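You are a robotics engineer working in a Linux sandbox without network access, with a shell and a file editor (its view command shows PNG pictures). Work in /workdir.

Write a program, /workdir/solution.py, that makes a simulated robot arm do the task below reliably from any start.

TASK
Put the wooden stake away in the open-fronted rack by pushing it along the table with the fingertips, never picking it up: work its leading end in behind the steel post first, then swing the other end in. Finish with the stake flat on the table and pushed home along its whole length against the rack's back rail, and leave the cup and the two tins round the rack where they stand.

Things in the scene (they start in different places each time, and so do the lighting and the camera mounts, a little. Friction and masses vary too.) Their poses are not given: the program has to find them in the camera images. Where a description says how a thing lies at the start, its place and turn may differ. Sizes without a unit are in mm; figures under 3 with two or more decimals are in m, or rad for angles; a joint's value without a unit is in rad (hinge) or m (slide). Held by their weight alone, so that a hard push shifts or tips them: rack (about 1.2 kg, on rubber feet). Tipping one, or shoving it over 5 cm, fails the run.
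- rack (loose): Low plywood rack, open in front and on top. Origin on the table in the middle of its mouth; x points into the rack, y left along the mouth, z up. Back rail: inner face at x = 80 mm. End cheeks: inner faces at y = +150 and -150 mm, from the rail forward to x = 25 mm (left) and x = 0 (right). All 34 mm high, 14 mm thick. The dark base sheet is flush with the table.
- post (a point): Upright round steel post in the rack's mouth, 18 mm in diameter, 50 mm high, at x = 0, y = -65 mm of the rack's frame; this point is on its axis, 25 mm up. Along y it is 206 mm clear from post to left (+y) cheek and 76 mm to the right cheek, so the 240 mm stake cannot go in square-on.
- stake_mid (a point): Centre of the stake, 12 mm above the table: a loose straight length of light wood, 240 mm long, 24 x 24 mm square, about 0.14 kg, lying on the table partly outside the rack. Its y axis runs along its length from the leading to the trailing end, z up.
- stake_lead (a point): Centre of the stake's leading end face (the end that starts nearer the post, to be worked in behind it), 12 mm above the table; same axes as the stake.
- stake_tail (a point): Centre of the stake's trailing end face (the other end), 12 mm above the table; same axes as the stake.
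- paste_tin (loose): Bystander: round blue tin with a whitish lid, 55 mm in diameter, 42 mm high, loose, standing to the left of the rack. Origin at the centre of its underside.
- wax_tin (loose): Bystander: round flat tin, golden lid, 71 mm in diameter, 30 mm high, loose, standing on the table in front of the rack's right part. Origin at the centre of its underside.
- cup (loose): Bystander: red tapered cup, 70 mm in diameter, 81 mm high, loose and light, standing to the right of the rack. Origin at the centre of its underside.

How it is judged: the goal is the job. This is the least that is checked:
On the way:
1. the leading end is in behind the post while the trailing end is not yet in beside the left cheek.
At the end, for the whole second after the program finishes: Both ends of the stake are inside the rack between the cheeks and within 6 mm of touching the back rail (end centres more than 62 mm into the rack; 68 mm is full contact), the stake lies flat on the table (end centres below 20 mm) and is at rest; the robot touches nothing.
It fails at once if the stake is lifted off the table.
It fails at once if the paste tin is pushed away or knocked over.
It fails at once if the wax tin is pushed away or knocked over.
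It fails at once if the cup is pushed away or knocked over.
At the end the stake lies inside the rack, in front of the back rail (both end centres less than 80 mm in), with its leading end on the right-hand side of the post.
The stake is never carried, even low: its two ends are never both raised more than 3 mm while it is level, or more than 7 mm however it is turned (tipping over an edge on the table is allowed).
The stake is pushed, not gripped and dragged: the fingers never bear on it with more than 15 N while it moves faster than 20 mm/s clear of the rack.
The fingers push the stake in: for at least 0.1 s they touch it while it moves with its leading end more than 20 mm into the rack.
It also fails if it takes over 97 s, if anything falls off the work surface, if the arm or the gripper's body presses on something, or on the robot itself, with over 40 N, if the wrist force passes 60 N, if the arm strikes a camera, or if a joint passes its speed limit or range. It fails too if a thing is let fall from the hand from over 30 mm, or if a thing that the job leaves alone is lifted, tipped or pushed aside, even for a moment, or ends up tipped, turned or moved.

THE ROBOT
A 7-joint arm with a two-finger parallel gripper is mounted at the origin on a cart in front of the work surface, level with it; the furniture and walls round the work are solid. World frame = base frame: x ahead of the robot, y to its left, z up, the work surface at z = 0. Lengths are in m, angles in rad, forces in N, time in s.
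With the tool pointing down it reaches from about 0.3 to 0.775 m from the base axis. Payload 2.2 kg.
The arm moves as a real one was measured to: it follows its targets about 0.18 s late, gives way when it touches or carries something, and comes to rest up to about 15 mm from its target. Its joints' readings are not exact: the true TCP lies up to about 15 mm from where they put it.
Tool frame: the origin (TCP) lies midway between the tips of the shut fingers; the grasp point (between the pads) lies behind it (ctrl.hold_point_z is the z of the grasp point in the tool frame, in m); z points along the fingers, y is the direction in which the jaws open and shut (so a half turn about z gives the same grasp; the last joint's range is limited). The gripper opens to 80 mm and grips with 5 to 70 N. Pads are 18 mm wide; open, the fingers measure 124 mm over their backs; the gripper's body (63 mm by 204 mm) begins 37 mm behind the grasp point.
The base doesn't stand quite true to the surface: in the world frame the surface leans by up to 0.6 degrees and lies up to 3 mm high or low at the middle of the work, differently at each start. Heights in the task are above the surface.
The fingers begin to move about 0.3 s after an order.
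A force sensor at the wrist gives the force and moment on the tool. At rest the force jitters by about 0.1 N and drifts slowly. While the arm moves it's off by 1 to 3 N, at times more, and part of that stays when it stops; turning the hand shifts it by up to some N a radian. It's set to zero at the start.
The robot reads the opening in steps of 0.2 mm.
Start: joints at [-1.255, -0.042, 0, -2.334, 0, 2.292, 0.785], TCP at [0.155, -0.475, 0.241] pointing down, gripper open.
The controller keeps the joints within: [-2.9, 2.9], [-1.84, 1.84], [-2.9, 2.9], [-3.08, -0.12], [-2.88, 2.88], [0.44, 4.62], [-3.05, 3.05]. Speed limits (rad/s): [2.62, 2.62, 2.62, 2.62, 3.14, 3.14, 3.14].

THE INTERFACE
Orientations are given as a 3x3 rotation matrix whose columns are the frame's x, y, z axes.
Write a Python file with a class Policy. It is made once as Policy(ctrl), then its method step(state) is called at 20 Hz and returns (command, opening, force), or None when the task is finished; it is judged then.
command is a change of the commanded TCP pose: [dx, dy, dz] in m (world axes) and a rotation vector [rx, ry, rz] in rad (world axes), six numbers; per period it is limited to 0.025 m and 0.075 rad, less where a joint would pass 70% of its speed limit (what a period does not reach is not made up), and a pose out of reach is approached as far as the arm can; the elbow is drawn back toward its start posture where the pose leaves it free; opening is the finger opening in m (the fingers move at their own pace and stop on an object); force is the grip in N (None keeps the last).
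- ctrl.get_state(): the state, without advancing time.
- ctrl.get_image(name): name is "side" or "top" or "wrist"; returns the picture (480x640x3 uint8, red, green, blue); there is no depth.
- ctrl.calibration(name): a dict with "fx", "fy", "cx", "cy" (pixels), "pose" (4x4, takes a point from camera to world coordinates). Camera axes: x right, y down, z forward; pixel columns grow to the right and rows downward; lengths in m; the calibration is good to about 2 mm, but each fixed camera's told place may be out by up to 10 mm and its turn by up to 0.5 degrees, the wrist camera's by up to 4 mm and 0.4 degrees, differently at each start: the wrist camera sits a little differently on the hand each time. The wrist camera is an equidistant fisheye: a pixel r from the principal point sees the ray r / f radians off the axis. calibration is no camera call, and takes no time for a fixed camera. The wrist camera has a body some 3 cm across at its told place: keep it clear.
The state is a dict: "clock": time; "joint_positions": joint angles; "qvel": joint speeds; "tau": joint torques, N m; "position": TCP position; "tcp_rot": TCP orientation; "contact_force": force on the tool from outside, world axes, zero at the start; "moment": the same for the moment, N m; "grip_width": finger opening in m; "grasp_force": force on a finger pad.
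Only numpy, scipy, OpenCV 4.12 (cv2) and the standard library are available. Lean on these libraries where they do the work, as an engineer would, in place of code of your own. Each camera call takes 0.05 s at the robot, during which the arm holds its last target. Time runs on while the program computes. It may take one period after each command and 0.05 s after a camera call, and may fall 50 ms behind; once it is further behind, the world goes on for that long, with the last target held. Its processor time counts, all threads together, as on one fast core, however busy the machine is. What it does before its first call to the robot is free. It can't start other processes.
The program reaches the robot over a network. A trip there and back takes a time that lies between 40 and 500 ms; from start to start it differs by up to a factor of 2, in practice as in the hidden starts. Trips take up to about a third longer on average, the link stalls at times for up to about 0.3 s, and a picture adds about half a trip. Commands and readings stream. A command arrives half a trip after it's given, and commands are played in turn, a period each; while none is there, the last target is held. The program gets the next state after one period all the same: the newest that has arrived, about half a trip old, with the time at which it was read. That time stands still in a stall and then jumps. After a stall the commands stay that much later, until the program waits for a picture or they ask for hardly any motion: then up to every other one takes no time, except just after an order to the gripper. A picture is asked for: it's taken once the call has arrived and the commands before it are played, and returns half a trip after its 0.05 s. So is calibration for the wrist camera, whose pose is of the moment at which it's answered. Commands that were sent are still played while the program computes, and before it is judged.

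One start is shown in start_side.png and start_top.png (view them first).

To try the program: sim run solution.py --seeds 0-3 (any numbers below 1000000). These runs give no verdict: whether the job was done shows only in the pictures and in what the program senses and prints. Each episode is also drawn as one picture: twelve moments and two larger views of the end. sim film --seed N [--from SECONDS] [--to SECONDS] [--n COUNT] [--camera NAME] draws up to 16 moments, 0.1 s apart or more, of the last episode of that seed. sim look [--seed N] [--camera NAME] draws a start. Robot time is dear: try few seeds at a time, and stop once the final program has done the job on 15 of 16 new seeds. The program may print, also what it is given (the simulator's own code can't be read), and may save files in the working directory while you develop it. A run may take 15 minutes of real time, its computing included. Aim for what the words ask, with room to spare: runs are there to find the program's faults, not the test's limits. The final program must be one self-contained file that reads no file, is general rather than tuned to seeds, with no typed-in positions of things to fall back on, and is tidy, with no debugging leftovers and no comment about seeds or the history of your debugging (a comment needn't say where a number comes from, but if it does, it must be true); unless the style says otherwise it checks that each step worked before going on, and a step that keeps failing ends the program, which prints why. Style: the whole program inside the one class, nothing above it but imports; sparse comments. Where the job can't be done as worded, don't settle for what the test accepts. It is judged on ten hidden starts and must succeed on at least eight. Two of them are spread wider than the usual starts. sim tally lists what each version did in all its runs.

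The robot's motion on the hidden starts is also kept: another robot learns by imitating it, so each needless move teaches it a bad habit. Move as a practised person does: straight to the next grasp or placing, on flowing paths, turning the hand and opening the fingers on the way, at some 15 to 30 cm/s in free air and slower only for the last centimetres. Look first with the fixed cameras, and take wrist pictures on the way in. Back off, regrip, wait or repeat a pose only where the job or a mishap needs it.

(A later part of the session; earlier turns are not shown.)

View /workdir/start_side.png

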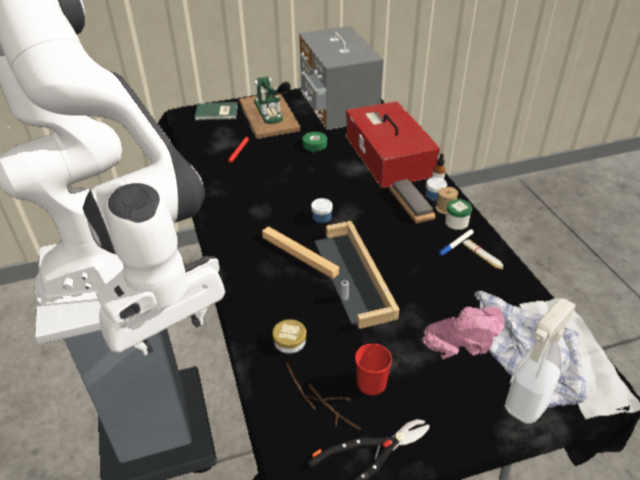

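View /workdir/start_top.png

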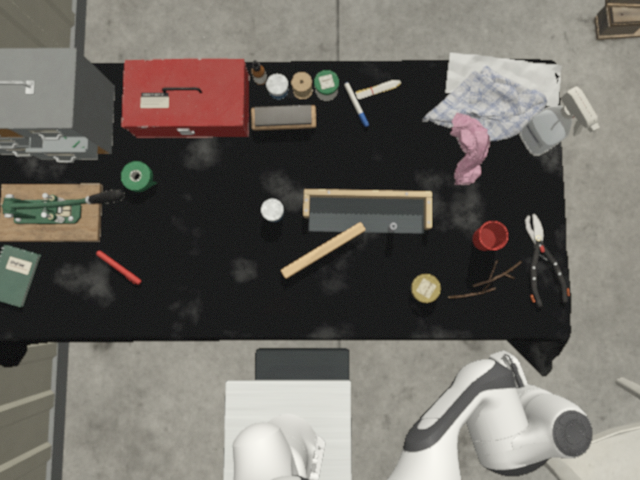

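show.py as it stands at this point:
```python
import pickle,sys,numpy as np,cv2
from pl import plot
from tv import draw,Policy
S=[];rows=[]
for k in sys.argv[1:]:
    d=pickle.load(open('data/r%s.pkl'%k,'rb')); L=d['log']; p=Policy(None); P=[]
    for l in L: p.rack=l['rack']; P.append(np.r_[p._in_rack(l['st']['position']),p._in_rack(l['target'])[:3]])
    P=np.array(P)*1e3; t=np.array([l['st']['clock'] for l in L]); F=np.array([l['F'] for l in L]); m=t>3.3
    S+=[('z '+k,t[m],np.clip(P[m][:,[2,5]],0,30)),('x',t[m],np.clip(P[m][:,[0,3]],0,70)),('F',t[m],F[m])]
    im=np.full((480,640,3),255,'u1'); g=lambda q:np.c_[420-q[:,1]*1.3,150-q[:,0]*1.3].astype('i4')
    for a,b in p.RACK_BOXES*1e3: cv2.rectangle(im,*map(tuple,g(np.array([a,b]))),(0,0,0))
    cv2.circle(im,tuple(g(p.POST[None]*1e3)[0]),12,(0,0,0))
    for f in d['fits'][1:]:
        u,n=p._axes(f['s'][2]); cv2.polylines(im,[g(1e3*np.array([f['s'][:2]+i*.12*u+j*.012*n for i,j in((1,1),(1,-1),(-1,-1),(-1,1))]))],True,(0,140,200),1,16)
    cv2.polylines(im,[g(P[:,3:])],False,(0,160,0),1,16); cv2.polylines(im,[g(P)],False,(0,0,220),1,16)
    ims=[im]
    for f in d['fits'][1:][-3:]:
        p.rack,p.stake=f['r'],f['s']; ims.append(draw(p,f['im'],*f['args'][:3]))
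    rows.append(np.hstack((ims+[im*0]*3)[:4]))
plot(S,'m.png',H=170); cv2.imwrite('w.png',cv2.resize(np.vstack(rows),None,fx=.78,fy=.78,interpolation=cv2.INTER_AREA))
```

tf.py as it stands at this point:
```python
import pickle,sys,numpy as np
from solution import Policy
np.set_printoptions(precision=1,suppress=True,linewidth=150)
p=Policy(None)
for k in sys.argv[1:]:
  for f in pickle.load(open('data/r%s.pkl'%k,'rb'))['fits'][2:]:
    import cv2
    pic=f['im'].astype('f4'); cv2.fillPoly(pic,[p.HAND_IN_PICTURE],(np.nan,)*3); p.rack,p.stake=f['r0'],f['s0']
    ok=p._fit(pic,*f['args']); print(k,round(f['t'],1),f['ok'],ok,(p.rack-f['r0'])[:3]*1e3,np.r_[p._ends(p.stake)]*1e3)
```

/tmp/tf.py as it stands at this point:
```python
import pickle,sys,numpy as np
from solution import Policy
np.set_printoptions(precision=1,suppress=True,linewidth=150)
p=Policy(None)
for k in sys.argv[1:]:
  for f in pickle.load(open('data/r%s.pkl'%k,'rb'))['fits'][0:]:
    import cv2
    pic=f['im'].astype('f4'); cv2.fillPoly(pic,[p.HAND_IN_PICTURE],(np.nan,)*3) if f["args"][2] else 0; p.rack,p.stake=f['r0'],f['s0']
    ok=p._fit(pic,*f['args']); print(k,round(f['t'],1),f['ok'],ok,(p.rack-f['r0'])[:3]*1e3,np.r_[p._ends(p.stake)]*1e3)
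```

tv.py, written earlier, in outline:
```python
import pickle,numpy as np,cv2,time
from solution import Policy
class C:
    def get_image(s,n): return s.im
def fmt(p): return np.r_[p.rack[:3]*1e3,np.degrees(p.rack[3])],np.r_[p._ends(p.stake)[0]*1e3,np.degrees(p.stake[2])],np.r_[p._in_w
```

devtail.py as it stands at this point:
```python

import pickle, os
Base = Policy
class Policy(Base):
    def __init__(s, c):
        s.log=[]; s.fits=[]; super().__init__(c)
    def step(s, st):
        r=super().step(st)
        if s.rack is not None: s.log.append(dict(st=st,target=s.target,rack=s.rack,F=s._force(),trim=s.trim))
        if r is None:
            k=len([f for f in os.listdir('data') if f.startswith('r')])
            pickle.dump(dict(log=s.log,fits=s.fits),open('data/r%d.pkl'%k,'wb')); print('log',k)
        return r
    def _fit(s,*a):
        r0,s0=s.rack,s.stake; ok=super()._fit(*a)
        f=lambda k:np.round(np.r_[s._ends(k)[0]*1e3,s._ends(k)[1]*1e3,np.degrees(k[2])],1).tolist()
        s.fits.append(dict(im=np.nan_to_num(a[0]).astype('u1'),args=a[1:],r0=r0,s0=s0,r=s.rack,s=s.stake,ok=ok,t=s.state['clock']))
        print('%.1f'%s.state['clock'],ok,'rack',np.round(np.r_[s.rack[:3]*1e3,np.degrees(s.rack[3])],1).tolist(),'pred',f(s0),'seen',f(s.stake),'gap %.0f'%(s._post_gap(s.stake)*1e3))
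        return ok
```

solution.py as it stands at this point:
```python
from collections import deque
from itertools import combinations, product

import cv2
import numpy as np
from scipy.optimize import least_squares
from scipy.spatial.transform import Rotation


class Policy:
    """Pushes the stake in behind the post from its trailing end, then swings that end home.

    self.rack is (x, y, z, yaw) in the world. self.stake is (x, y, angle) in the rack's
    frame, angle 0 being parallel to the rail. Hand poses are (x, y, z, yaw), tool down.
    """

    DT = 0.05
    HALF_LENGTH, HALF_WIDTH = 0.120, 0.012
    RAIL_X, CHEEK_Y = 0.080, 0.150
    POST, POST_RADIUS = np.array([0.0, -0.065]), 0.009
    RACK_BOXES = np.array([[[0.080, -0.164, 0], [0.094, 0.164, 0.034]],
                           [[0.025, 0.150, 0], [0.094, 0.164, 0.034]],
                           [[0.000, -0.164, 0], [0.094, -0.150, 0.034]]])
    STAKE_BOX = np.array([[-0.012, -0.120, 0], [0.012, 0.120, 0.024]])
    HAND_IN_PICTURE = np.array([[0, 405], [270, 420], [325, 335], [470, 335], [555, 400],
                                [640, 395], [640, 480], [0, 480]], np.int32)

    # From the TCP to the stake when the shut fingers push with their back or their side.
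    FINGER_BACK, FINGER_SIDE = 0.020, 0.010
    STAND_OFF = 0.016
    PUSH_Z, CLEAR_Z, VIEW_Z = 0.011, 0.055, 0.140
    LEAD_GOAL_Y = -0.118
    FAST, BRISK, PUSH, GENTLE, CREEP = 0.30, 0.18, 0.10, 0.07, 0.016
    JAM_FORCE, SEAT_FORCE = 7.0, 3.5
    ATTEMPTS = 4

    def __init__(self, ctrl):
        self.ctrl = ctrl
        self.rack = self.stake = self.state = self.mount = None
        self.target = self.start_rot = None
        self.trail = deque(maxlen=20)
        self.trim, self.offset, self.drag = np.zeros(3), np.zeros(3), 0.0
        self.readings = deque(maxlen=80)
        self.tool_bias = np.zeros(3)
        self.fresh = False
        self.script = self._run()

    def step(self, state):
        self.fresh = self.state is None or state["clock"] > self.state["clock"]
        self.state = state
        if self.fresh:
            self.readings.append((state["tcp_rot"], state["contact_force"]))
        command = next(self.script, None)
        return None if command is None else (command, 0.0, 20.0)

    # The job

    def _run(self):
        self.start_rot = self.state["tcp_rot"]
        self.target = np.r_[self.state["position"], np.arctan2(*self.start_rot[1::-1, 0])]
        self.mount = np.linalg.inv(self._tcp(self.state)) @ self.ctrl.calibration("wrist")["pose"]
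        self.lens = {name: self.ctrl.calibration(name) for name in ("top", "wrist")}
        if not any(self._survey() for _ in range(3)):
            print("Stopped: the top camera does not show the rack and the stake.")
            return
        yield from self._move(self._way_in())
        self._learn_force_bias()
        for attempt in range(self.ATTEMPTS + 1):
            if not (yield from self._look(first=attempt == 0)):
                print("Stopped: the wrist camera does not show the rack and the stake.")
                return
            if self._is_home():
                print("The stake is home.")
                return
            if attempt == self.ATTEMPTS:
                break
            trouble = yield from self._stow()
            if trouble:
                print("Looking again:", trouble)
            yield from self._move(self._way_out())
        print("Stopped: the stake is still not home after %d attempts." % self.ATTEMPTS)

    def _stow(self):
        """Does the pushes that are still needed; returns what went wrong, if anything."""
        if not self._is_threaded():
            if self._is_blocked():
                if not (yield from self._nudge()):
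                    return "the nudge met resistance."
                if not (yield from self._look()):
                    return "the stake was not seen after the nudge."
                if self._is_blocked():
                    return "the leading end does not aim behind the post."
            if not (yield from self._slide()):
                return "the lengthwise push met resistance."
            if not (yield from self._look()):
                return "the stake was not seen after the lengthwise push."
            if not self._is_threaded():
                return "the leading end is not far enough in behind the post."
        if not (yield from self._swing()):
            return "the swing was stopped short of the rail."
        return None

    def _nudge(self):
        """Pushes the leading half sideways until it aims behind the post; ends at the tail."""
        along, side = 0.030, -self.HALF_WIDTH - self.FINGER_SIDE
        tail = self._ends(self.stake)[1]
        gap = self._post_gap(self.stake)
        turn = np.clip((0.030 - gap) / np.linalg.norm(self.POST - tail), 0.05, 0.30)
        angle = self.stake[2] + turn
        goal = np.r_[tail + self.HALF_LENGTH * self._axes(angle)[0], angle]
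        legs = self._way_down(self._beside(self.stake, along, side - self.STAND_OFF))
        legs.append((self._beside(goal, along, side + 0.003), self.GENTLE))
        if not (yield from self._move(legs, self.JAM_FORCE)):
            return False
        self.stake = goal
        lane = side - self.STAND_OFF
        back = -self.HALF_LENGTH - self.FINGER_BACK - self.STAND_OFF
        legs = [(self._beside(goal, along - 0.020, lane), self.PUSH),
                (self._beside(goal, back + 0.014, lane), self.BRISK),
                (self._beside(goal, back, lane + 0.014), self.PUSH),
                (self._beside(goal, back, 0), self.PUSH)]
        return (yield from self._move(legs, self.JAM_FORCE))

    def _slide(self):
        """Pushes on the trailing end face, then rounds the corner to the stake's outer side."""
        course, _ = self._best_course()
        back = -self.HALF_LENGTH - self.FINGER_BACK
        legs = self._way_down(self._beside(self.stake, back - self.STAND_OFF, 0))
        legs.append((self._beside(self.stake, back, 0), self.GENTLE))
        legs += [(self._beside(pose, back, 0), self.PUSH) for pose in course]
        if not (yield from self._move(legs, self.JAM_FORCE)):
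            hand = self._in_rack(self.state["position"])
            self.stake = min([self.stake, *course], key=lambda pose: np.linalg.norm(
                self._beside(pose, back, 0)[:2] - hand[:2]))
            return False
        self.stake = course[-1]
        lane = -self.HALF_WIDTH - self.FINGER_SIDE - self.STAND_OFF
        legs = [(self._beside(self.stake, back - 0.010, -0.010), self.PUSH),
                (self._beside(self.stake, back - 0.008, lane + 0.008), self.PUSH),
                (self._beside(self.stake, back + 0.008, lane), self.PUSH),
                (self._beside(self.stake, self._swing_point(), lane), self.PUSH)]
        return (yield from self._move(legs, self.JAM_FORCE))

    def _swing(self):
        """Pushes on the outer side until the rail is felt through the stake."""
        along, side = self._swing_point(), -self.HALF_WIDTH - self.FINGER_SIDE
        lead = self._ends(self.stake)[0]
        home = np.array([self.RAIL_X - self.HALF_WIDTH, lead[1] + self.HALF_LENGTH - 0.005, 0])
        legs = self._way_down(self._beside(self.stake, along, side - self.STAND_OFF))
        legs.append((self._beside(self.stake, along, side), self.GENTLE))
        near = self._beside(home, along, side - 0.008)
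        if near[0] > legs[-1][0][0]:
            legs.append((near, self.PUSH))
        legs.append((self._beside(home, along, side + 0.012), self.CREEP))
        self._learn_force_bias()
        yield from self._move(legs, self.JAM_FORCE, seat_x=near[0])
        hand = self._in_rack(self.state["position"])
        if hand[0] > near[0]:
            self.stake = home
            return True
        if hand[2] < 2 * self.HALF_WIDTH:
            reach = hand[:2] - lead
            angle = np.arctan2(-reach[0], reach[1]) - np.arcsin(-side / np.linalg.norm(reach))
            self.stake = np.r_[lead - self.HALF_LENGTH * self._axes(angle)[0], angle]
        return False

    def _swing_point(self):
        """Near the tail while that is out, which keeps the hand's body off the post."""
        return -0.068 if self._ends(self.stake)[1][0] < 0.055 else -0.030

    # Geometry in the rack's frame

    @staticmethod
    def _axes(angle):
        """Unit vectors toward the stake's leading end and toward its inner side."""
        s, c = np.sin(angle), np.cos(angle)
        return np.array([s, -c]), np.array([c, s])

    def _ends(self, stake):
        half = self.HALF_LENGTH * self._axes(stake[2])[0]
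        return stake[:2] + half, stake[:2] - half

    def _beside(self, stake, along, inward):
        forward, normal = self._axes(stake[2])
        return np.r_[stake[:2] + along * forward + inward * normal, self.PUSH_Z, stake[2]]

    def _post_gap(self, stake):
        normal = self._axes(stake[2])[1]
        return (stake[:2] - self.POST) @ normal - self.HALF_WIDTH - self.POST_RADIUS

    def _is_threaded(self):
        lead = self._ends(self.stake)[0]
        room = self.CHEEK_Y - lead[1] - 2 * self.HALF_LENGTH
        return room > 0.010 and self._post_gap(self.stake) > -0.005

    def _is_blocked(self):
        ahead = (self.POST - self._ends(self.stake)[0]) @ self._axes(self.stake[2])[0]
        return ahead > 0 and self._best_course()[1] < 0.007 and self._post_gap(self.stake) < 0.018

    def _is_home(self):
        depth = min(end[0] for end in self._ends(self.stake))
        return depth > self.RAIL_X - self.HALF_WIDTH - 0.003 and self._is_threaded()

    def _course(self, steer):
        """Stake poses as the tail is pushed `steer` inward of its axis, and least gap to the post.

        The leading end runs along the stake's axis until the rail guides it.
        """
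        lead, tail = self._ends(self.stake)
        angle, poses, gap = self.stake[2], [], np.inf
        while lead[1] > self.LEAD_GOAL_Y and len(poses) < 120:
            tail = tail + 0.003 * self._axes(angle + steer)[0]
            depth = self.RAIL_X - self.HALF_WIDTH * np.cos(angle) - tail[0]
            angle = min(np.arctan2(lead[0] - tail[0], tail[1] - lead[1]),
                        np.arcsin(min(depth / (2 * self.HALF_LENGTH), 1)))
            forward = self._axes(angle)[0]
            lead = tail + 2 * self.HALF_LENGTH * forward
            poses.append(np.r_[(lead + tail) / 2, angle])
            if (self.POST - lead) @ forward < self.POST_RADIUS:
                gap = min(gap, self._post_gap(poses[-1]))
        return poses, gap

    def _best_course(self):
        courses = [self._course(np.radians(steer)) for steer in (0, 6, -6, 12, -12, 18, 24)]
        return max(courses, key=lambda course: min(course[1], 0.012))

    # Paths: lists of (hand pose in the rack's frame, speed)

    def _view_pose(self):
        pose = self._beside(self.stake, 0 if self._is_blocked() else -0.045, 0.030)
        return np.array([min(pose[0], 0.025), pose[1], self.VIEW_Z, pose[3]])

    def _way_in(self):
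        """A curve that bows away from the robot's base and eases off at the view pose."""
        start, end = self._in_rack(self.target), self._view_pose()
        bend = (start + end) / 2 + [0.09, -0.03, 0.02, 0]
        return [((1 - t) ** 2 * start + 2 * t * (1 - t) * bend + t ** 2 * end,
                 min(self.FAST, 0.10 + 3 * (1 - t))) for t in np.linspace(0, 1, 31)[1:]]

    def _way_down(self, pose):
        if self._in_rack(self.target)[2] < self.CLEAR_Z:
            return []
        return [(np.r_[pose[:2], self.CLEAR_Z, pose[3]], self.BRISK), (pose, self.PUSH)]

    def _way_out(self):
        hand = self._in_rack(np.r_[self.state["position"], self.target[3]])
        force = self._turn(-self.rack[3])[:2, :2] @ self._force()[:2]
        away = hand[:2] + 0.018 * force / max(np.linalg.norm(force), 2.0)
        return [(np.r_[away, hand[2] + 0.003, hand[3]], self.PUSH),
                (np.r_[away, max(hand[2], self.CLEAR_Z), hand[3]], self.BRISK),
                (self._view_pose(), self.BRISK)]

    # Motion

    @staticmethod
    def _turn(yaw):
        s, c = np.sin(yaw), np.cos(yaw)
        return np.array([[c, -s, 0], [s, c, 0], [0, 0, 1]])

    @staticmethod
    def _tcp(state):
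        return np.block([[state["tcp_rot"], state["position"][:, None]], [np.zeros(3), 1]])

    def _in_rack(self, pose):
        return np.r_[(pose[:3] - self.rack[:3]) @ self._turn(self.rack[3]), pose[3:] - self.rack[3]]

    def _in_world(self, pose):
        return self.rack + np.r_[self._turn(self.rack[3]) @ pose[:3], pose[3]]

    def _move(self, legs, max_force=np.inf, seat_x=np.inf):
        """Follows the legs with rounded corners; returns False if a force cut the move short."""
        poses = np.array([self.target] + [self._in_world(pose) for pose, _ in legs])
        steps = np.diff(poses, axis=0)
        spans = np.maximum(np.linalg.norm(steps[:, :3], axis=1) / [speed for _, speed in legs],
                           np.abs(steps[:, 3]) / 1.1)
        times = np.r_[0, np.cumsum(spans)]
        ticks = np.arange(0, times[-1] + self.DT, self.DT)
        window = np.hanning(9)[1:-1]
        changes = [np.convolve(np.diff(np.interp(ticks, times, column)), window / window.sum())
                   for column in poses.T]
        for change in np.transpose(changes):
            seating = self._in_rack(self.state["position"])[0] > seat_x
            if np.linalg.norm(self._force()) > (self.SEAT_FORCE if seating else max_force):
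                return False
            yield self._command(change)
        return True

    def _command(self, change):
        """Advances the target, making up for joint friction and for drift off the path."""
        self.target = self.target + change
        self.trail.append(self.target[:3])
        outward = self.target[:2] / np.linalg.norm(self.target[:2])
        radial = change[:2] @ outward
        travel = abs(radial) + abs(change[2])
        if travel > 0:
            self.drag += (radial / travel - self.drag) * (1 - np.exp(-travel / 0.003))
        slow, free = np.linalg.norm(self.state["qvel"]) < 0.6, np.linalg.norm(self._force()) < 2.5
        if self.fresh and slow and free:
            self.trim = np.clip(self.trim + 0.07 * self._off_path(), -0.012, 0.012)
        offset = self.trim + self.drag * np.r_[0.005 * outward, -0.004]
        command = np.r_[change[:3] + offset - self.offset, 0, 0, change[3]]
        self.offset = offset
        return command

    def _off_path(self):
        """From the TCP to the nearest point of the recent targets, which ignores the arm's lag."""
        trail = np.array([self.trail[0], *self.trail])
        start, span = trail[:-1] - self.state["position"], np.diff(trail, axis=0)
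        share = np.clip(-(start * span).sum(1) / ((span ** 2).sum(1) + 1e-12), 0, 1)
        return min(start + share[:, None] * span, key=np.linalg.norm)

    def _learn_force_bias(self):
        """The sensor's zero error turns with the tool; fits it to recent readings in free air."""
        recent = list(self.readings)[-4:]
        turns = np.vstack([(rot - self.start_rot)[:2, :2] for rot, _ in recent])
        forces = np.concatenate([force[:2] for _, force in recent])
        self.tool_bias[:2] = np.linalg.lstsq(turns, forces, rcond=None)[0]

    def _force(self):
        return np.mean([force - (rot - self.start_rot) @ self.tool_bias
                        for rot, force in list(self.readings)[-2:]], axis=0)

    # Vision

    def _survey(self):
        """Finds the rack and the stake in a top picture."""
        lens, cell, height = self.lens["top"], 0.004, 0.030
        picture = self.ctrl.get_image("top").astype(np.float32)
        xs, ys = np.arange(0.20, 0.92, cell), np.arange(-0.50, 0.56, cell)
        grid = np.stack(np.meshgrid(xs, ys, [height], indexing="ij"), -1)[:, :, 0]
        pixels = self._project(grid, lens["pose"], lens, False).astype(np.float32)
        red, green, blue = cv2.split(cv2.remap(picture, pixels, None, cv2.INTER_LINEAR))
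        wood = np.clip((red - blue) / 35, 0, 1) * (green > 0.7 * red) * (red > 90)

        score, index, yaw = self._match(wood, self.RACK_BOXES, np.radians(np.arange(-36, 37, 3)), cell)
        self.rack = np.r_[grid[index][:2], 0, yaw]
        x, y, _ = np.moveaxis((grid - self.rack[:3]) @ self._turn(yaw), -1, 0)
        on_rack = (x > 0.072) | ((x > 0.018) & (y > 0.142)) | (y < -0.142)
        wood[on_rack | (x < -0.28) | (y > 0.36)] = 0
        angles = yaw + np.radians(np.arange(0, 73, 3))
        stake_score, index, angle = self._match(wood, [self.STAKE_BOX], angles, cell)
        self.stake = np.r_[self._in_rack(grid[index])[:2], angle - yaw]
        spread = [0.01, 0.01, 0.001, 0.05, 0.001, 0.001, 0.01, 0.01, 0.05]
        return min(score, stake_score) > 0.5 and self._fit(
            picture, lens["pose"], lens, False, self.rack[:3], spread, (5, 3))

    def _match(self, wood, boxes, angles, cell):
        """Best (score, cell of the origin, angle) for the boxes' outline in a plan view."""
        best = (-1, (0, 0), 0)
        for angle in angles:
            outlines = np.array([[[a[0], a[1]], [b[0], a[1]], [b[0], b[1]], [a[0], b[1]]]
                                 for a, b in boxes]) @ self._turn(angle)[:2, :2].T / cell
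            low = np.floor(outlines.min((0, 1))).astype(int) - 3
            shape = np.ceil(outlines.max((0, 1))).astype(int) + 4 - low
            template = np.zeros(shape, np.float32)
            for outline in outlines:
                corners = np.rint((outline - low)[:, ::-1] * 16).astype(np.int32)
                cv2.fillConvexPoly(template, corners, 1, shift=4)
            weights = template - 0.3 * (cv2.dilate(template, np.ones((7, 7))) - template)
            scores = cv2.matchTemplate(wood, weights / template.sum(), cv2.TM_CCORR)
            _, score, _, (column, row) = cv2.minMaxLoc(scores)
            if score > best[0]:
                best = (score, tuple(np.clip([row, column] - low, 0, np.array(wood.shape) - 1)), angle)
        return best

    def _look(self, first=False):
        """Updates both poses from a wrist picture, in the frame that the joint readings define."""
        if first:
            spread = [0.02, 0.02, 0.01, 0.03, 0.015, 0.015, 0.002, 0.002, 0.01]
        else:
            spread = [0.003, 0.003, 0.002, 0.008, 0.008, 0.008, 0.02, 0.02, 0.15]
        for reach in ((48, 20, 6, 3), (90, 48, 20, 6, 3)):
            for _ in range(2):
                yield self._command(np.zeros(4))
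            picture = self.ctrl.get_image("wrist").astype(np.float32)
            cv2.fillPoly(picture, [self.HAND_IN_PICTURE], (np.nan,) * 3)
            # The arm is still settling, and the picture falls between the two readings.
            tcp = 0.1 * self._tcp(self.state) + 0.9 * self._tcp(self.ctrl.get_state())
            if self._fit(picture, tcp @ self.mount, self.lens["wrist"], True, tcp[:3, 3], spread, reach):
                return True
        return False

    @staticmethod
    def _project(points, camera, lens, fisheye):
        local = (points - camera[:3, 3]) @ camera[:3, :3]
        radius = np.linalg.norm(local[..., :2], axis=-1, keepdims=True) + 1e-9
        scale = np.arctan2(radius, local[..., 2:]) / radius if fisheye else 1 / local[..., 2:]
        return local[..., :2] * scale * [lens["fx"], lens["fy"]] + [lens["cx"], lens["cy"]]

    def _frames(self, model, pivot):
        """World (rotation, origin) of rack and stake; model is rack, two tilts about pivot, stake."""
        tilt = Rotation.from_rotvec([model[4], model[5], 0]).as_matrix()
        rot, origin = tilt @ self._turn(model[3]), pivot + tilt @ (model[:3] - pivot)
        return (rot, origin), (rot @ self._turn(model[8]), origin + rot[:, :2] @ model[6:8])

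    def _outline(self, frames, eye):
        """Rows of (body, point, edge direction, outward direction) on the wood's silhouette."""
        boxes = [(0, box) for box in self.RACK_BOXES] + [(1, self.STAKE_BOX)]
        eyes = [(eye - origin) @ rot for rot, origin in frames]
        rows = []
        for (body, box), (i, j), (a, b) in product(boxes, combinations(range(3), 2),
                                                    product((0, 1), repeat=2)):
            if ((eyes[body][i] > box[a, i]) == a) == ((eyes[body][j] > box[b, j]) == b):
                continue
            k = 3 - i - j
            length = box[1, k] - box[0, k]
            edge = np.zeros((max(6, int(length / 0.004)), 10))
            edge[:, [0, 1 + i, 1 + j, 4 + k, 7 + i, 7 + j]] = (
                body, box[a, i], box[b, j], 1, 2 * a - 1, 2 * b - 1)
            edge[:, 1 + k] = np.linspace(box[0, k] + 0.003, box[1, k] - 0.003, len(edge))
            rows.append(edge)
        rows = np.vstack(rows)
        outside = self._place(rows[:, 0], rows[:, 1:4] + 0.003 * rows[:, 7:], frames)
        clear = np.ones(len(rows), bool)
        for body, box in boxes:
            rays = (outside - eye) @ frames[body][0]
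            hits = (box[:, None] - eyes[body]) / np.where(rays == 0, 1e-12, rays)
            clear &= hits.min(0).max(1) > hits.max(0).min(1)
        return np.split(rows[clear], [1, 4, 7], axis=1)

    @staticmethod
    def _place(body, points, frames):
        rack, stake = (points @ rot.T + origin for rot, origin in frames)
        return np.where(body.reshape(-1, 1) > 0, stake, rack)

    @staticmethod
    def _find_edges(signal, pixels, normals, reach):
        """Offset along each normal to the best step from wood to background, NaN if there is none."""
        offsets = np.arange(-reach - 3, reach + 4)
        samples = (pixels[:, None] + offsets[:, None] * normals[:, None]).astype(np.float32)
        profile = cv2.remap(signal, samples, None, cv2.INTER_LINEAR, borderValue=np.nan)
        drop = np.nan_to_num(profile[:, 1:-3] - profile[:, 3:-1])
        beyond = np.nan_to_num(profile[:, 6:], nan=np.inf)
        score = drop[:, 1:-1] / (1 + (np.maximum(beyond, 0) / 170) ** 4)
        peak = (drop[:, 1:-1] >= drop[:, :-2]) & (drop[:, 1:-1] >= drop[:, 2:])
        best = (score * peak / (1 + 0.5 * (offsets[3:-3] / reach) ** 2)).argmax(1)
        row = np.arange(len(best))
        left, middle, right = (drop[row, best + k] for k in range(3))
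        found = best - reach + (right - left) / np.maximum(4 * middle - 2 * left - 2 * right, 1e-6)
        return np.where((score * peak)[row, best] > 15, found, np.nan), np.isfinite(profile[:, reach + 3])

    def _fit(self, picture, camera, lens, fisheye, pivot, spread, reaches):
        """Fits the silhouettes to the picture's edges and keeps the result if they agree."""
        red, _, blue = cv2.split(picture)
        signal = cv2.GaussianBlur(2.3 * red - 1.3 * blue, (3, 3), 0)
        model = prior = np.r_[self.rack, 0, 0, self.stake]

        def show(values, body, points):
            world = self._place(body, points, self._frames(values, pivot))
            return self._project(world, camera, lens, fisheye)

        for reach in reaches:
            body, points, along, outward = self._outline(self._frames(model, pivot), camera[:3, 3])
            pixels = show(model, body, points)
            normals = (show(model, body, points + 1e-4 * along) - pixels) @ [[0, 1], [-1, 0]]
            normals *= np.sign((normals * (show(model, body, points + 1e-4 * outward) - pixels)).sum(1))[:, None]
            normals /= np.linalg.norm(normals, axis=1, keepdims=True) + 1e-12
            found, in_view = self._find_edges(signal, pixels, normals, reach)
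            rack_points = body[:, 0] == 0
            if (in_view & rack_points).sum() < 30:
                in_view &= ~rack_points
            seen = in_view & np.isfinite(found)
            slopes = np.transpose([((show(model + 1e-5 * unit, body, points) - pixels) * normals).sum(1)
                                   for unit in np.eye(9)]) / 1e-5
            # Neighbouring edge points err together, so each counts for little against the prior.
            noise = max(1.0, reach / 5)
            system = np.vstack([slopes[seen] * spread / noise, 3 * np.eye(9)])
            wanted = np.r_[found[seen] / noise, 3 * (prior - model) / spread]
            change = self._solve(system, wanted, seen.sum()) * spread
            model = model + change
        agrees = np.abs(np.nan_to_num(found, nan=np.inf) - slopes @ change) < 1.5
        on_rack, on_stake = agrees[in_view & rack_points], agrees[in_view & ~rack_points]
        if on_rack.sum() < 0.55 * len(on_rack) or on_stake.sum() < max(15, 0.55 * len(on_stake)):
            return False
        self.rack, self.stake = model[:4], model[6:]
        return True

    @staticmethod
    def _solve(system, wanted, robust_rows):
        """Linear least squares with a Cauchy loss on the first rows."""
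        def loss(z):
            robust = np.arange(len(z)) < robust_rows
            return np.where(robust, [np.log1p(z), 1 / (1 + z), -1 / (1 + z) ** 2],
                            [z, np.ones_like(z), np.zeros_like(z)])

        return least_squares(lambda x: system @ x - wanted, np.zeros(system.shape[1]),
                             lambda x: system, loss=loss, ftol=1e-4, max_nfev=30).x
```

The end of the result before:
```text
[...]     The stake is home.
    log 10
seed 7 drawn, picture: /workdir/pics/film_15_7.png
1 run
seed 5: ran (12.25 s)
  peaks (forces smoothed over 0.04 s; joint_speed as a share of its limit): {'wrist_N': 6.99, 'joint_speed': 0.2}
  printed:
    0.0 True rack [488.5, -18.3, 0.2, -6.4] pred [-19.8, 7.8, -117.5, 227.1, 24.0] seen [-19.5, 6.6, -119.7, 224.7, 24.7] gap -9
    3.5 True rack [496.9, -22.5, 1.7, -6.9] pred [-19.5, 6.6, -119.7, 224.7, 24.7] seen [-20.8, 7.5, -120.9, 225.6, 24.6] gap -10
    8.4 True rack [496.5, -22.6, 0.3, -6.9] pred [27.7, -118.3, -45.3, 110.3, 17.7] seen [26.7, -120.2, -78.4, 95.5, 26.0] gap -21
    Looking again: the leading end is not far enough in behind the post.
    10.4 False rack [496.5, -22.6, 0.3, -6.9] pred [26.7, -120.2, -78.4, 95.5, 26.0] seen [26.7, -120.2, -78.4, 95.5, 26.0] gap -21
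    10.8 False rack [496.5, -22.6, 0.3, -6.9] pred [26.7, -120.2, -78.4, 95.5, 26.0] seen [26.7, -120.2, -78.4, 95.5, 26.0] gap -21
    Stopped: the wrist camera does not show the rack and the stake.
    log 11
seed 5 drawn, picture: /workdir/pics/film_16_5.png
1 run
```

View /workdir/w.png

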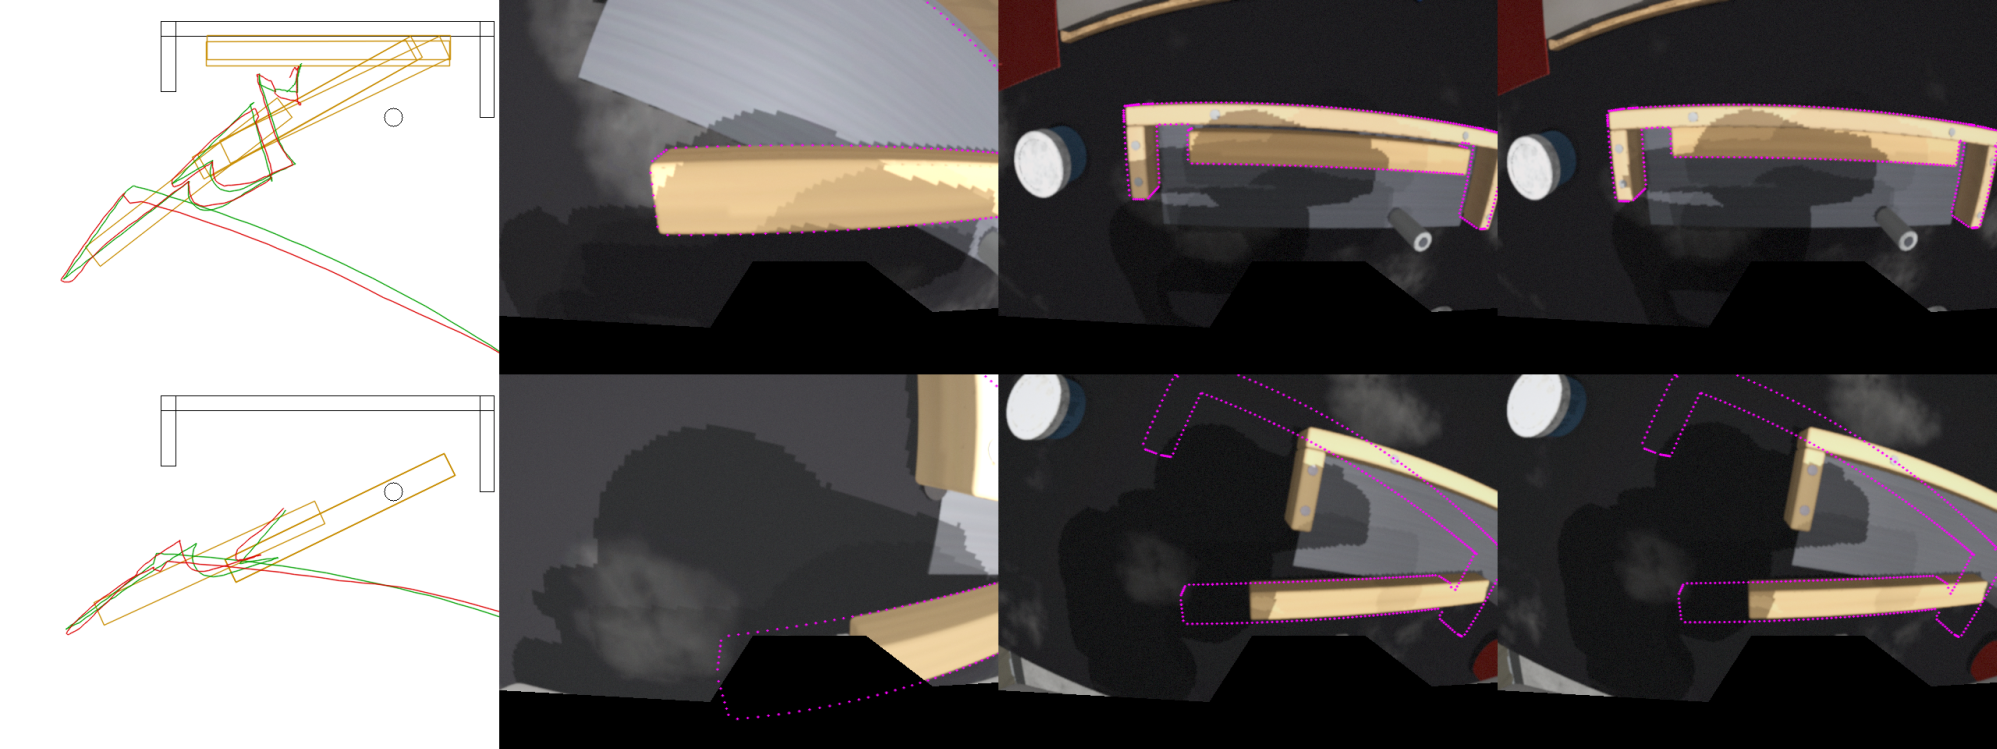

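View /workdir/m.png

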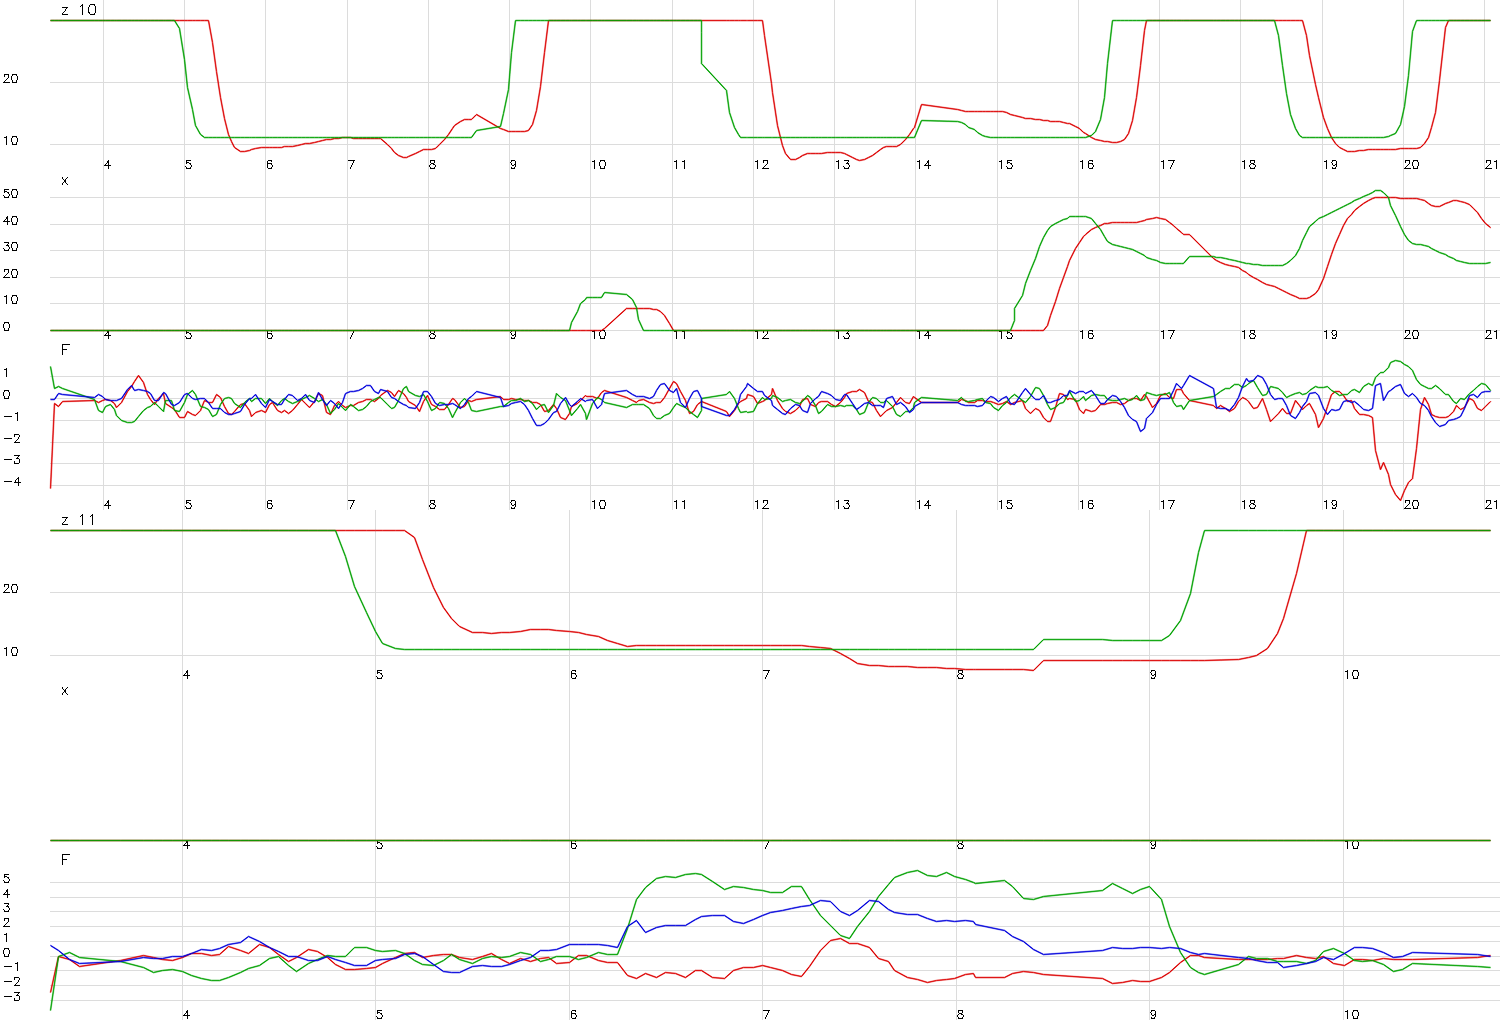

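```bash
cd /workdir; python3 - <<'E'
s=open('solution.py').read()
def rep(a,b,n=1):
    global s
    assert s.count(a)==n,a
    s=s.replace(a,b)
rep('''    JAM_FORCE, SEAT_FORCE = 7.0, 3.5
''','''    # The stake slides at about 1 N, the rack from about 5 N.
    STOP_FORCE, STOP_LIFT = 3.0, 5.0
''')
rep("self._move(legs, self.JAM_FORCE)","self._move(legs)",4)
rep('''        self._learn_force_bias()
        yield from self._move(legs, self.JAM_FORCE, seat_x=near[0])
''','''        yield from self._move(legs)
''')
rep("self._move(self._way_in())","self._move(self._way_in(), guarded=False)")
rep("self._move(self._way_out())","self._move(self._way_out(), guarded=False)")
rep("def _move(self, legs, max_force=np.inf, seat_x=np.inf):","def _move(self, legs, guarded=True):")
rep('''            seating = self._in_rack(self.state["position"])[0] > seat_x
            if np.linalg.norm(self._force()) > (self.SEAT_FORCE if seating else max_force):
                return False
            yield self._command(change)
        return True
''','''            force = self._force()
            if guarded and (np.linalg.norm(force[:2]) > self.STOP_FORCE or force[2] > self.STOP_LIFT):
                yield from self._let_up()
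                return False
            yield self._command(change)
        return True

    def _let_up(self):
        """Takes the target, which runs ahead of the arm, straight back to where the TCP is."""
        back = np.r_[self.state["position"] - self.target[:3], 0]
        count = int(np.linalg.norm(back) / 0.014) + 1
        for _ in range(count):
            yield self._command(back / count)
''')
rep('''fits it to recent readings in free air."""
        recent = list(self.readings)[-4:]
        turns = np.vstack([(rot - self.start_rot)[:2, :2] for rot, _ in recent])
        forces = np.concatenate([force[:2] for _, force in recent])
''','''fits it to the readings on the way in."""
        turns = np.vstack([(rot - self.start_rot)[:2, :2] for rot, _ in self.readings])
        forces = np.concatenate([force[:2] for _, force in self.readings])
''')
rep("[-2:]], axis=0)","[-3:]], axis=0)")
rep('''        if first:
            spread = [0.02, 0.02, 0.01, 0.03, 0.015, 0.015, 0.002, 0.002, 0.01]
        else:
            spread = [0.003, 0.003, 0.002, 0.008, 0.008, 0.008, 0.02, 0.02, 0.15]
''','''        # How far each value may be out. With the hand down, little of the rack is in view.
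        spread = ([0.003, 0.003, 0.002, 0.008, 0.008, 0.008] if self._is_down() else
                  [0.020, 0.020, 0.010, 0.050, 0.015, 0.015])
        spread += [0.002, 0.002, 0.010] if first else [0.020, 0.020, 0.150]
''')
rep('''        if self._in_rack(self.target)[2] < self.CLEAR_Z:
''','''        if self._is_down():
''')
rep('''    def _view_pose(self):''','''    def _is_down(self):
        return self._in_rack(self.target)[2] < self.CLEAR_Z

    def _view_pose(self):''')
open('solution.py','w').write(s)
E
cat > tfo.py <<'E'
import pickle,numpy as np,cv2
from solution import Policy
np.set_printoptions(precision=1,suppress=True,linewidth=150)
rng=np.random.default_rng(0)
for k in range(11):
    d=pickle.load(open('data/r%d.pkl'%k,'rb')); L=d['log']; t=np.array([l['st']['clock'] for l in L]); R=np.array([l['st']['tcp_rot'] for l in L]); F=np.array([l['st']['contact_force'] for l in L])
    A=R-R[0]; n=(t<d['fits'][1]['t']).sum(); b=np.linalg.lstsq(A[:n,:2,:2].reshape(-1,2),F[:n,:2].ravel())[0]; G=F-A[:,:,:2]@b; G=(G[2:]+G[1:-1]+G[:-2])/3
    p=Policy(None); x=[]
    for l in L[2:]: p.rack=l['rack']; x.append(p._in_rack(l['st']['position'])[0])
    m=(np.arange(len(G))>n)&(np.array(x)<.036)
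    res=[]
    for f in (d['fits'][1],d['fits'][-1]):
      pic=f['im'].astype('f4'); cv2.fillPoly(pic,[p.HAND_IN_PICTURE],(np.nan,)*3); r=[]
      sp=[.02,.02,.01,.05,.015,.015]+([.002,.002,.01] if f is d['fits'][1] else [.02,.02,.15])
      p.rack,p.stake=f['r0'],f['s0']; p._fit(pic,*f['args'][:4],sp,(48,20,6,3)); r1,s1=p.rack,p.stake
      for i in range(15):
        p.rack=r1+rng.uniform(-1,1,4)*([.03,.03,.012,.04] if f is d['fits'][1] else [.015,.015,.004,.06]); p.stake=s1+(0 if f is d['fits'][1] else rng.uniform(-1,1,3)*[.005,.012,.03])
        ok=p._fit(pic,*f['args'][:4],sp,(48,20,6,3)) or p._fit(pic,*f['args'][:4],sp,(90,48,20,6,3))
        r.append((ok,max(np.abs(p.rack-r1)[:3].max(),np.abs(p.stake-s1)[:2].max())*1e3*ok))
      r=np.array(r); res+=[r[:,0].sum(),r[:,1].max()]
    print(k,'Fh %.1f Fz %.1f'%(np.linalg.norm(G[m,:2],axis=1).max(),G[m,2].max()),np.array(res),np.r_[p._ends(s1)]*1e3)
E
python3 tfo.py; cat solution.py devtail.py f2.py > dev2.py; sim run dev2.py --seeds 5; python3 show.py 12
```

View /workdir/m.png

```text
0 Fh 1.1 Fz 0.6 [15.   0.3 15.  26.9] [  68.  -131.5   68.1  108.5]
1 Fh 1.2 Fz 1.0 [15.   0.8 15.   0.4] [  68.8 -127.5   68.7  112.5]
2 Fh 1.3 Fz 1.2 [15.   0.6 15.   0.2] [  68.  -131.4   68.2  108.6]
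3 Fh 1.7 Fz 1.4 [15.   1.1 15.   0.2] [  67.6 -127.8   68.   112.2]
4 Fh 1.7 Fz 0.9 [15.   1.  15.   0.2] [  68.5 -130.6   68.5  109.4]
5 Fh 1.0 Fz 1.1 [15.   0.5 15.   0.3] [  68.2 -125.9   68.3  114.1]
6 Fh 1.2 Fz 1.3 [15.   0.8 15.   0.3] [  68.2 -123.3   68.4  116.7]
7 Fh 1.3 Fz 1.7 [15.   1.  15.  10.2] [  68.2 -123.9   68.4  116.1]
8 Fh 1.4 Fz 1.4 [15.   0.8 15.  11.7] [  68.1 -123.8   68.1  116.2]
9 Fh 1.1 Fz 0.9 [15.   0.4 15.   0.1] [  67.9 -124.2   68.4  115.8]
10 Fh 1.3 Fz 1.0 [15.   0.5 15.   0.3] [  68.4 -121.5   68.6  118.5]
seed 5: ran (23.29 s)
  peaks (forces smoothed over 0.04 s; joint_speed as a share of its limit): {'wrist_N': 6.54, 'joint_speed': 0.2}
  printed:
    0.0 True rack [488.5, -18.3, 0.2, -6.4] pred [-19.8, 7.8, -117.5, 227.1, 24.0] seen [-19.5, 6.6, -119.7, 224.7, 24.7] gap -9
    3.5 True rack [496.9, -22.5, 1.7, -6.9] pred [-19.5, 6.6, -119.7, 224.7, 24.7] seen [-20.8, 7.5, -120.9, 225.6, 24.7] gap -10
    Looking again: the lengthwise push met resistance.
    8.1 True rack [497.5, -35.1, 2.5, -4.8] pred [9.5, -65.7, -74.8, 159.0, 20.6] seen [-2.4, -55.7, -59.1, 177.5, 13.7] gap -21
    12.5 True rack [497.6, -35.2, 1.3, -4.8] pred [43.8, -39.3, -59.1, 177.5, 25.4] seen [43.1, -44.1, -47.4, 178.2, 22.1] gap 27
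    15.8 False rack [497.6, -35.2, 1.3, -4.8] pred [68.8, -121.0, -16.9, 103.2, 20.9] seen [68.8, -121.0, -16.9, 103.2, 20.9] gap 23
    16.1 False rack [497.6, -35.2, 1.3, -4.8] pred [68.8, -121.0, -16.9, 103.2, 20.9] seen [68.8, -121.0, -16.9, 103.2, 20.9] gap 23
    Looking again: the stake was not seen after the lengthwise push.
    17.6 True rack [499.6, -35.5, 3.6, -4.9] pred [68.8, -121.0, -16.9, 103.2, 20.9] seen [69.0, -118.3, -12.9, 107.2, 20.0] gap 26
    21.8 True rack [496.7, -38.3, 6.2, -5.1] pred [68.0, -123.3, 68.0, 116.7, 0.0] seen [69.0, -117.0, 68.5, 123.0, 0.1] gap 48
    The stake is home.
    log 12
seed 5 drawn, picture: /workdir/pics/film_17_5.png
1 run
```

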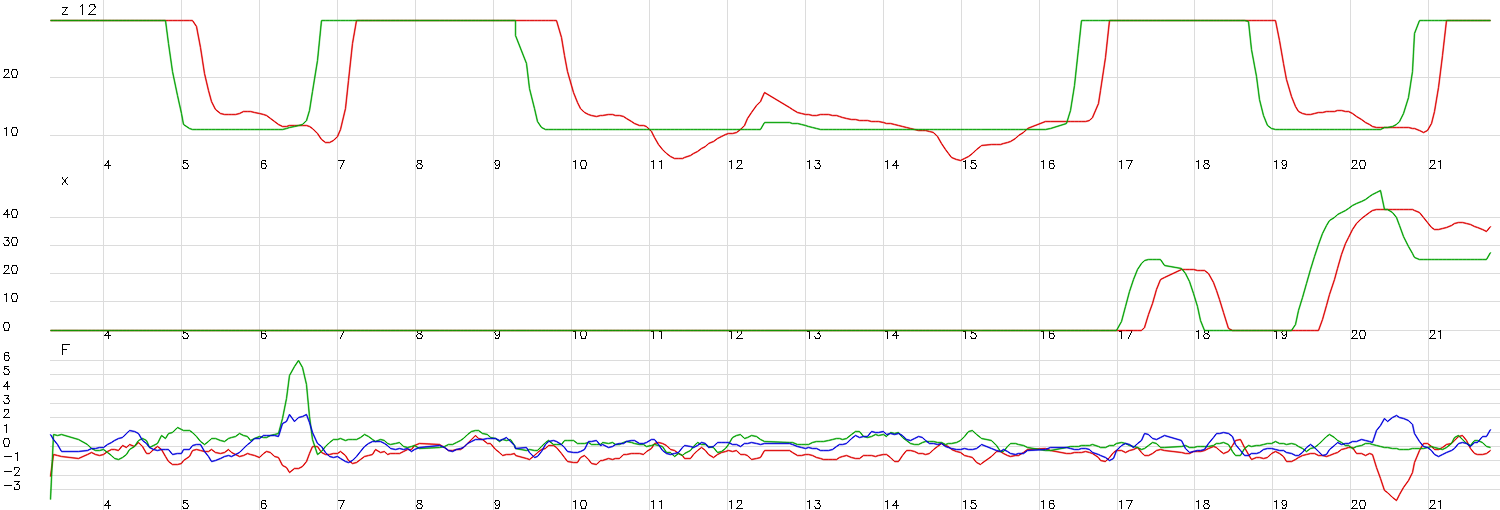

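```bash
cd /workdir; python3 - <<'E'
s=open('solution.py').read()
open('/tmp/solution.py','w').write(s.replace("        if on_rack.sum() <","        print('   ',on_rack.sum(),len(on_rack),on_stake.sum(),len(on_stake),end=' '); self.m=model\n        if on_rack.sum() <"))
E
python3 /tmp/tf.py 12 | cut -c1-100; python3 - <<'E'
import pickle,cv2,numpy as np
from tv import *
d=pickle.load(open('data/r12.pkl','rb')); p=Policy(None); o=[]
for f in d['fits'][3:6]:
    p.rack,p.stake=f['r'],f['s']; o.append(draw(p,f['im'],*f['args'][:3]))
cv2.imwrite('w.png',np.hstack(o))
E
```

View /workdir/w.png

```text
    300 306 144 144 12 0.0 True True [0.5 1.7 0.2] [ -19.5    6.6 -119.7  224.7]
    112 124 142 144 12 3.5 True True [ 8.3 -4.2  1.6] [ -20.8    7.5 -120.9  225.6]
    171 187 142 144 12 8.1 True True [  0.6 -12.6   0.8] [ -2.4 -55.7 -59.1 177.5]
    0 0 45 47 12 12.5 True True [ 0.1 -0.1 -1.2] [ 43.1 -44.1 -47.4 178.2]
    19 37 79 83 12 15.8 False False [0. 0. 0.] [  68.8 -121.   -16.9  103.2]
    19 38 80 84 12 16.1 False False [0. 0. 0.] [  68.8 -121.   -16.9  103.2]
    265 291 133 133 12 17.6 True True [ 2.  -0.3  2.4] [  69.  -118.3  -12.9  107.2]
    196 217 70 72 12 21.8 True True [-2.9 -2.8  2.6] [  69.  -117.    68.5  123. ]
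```

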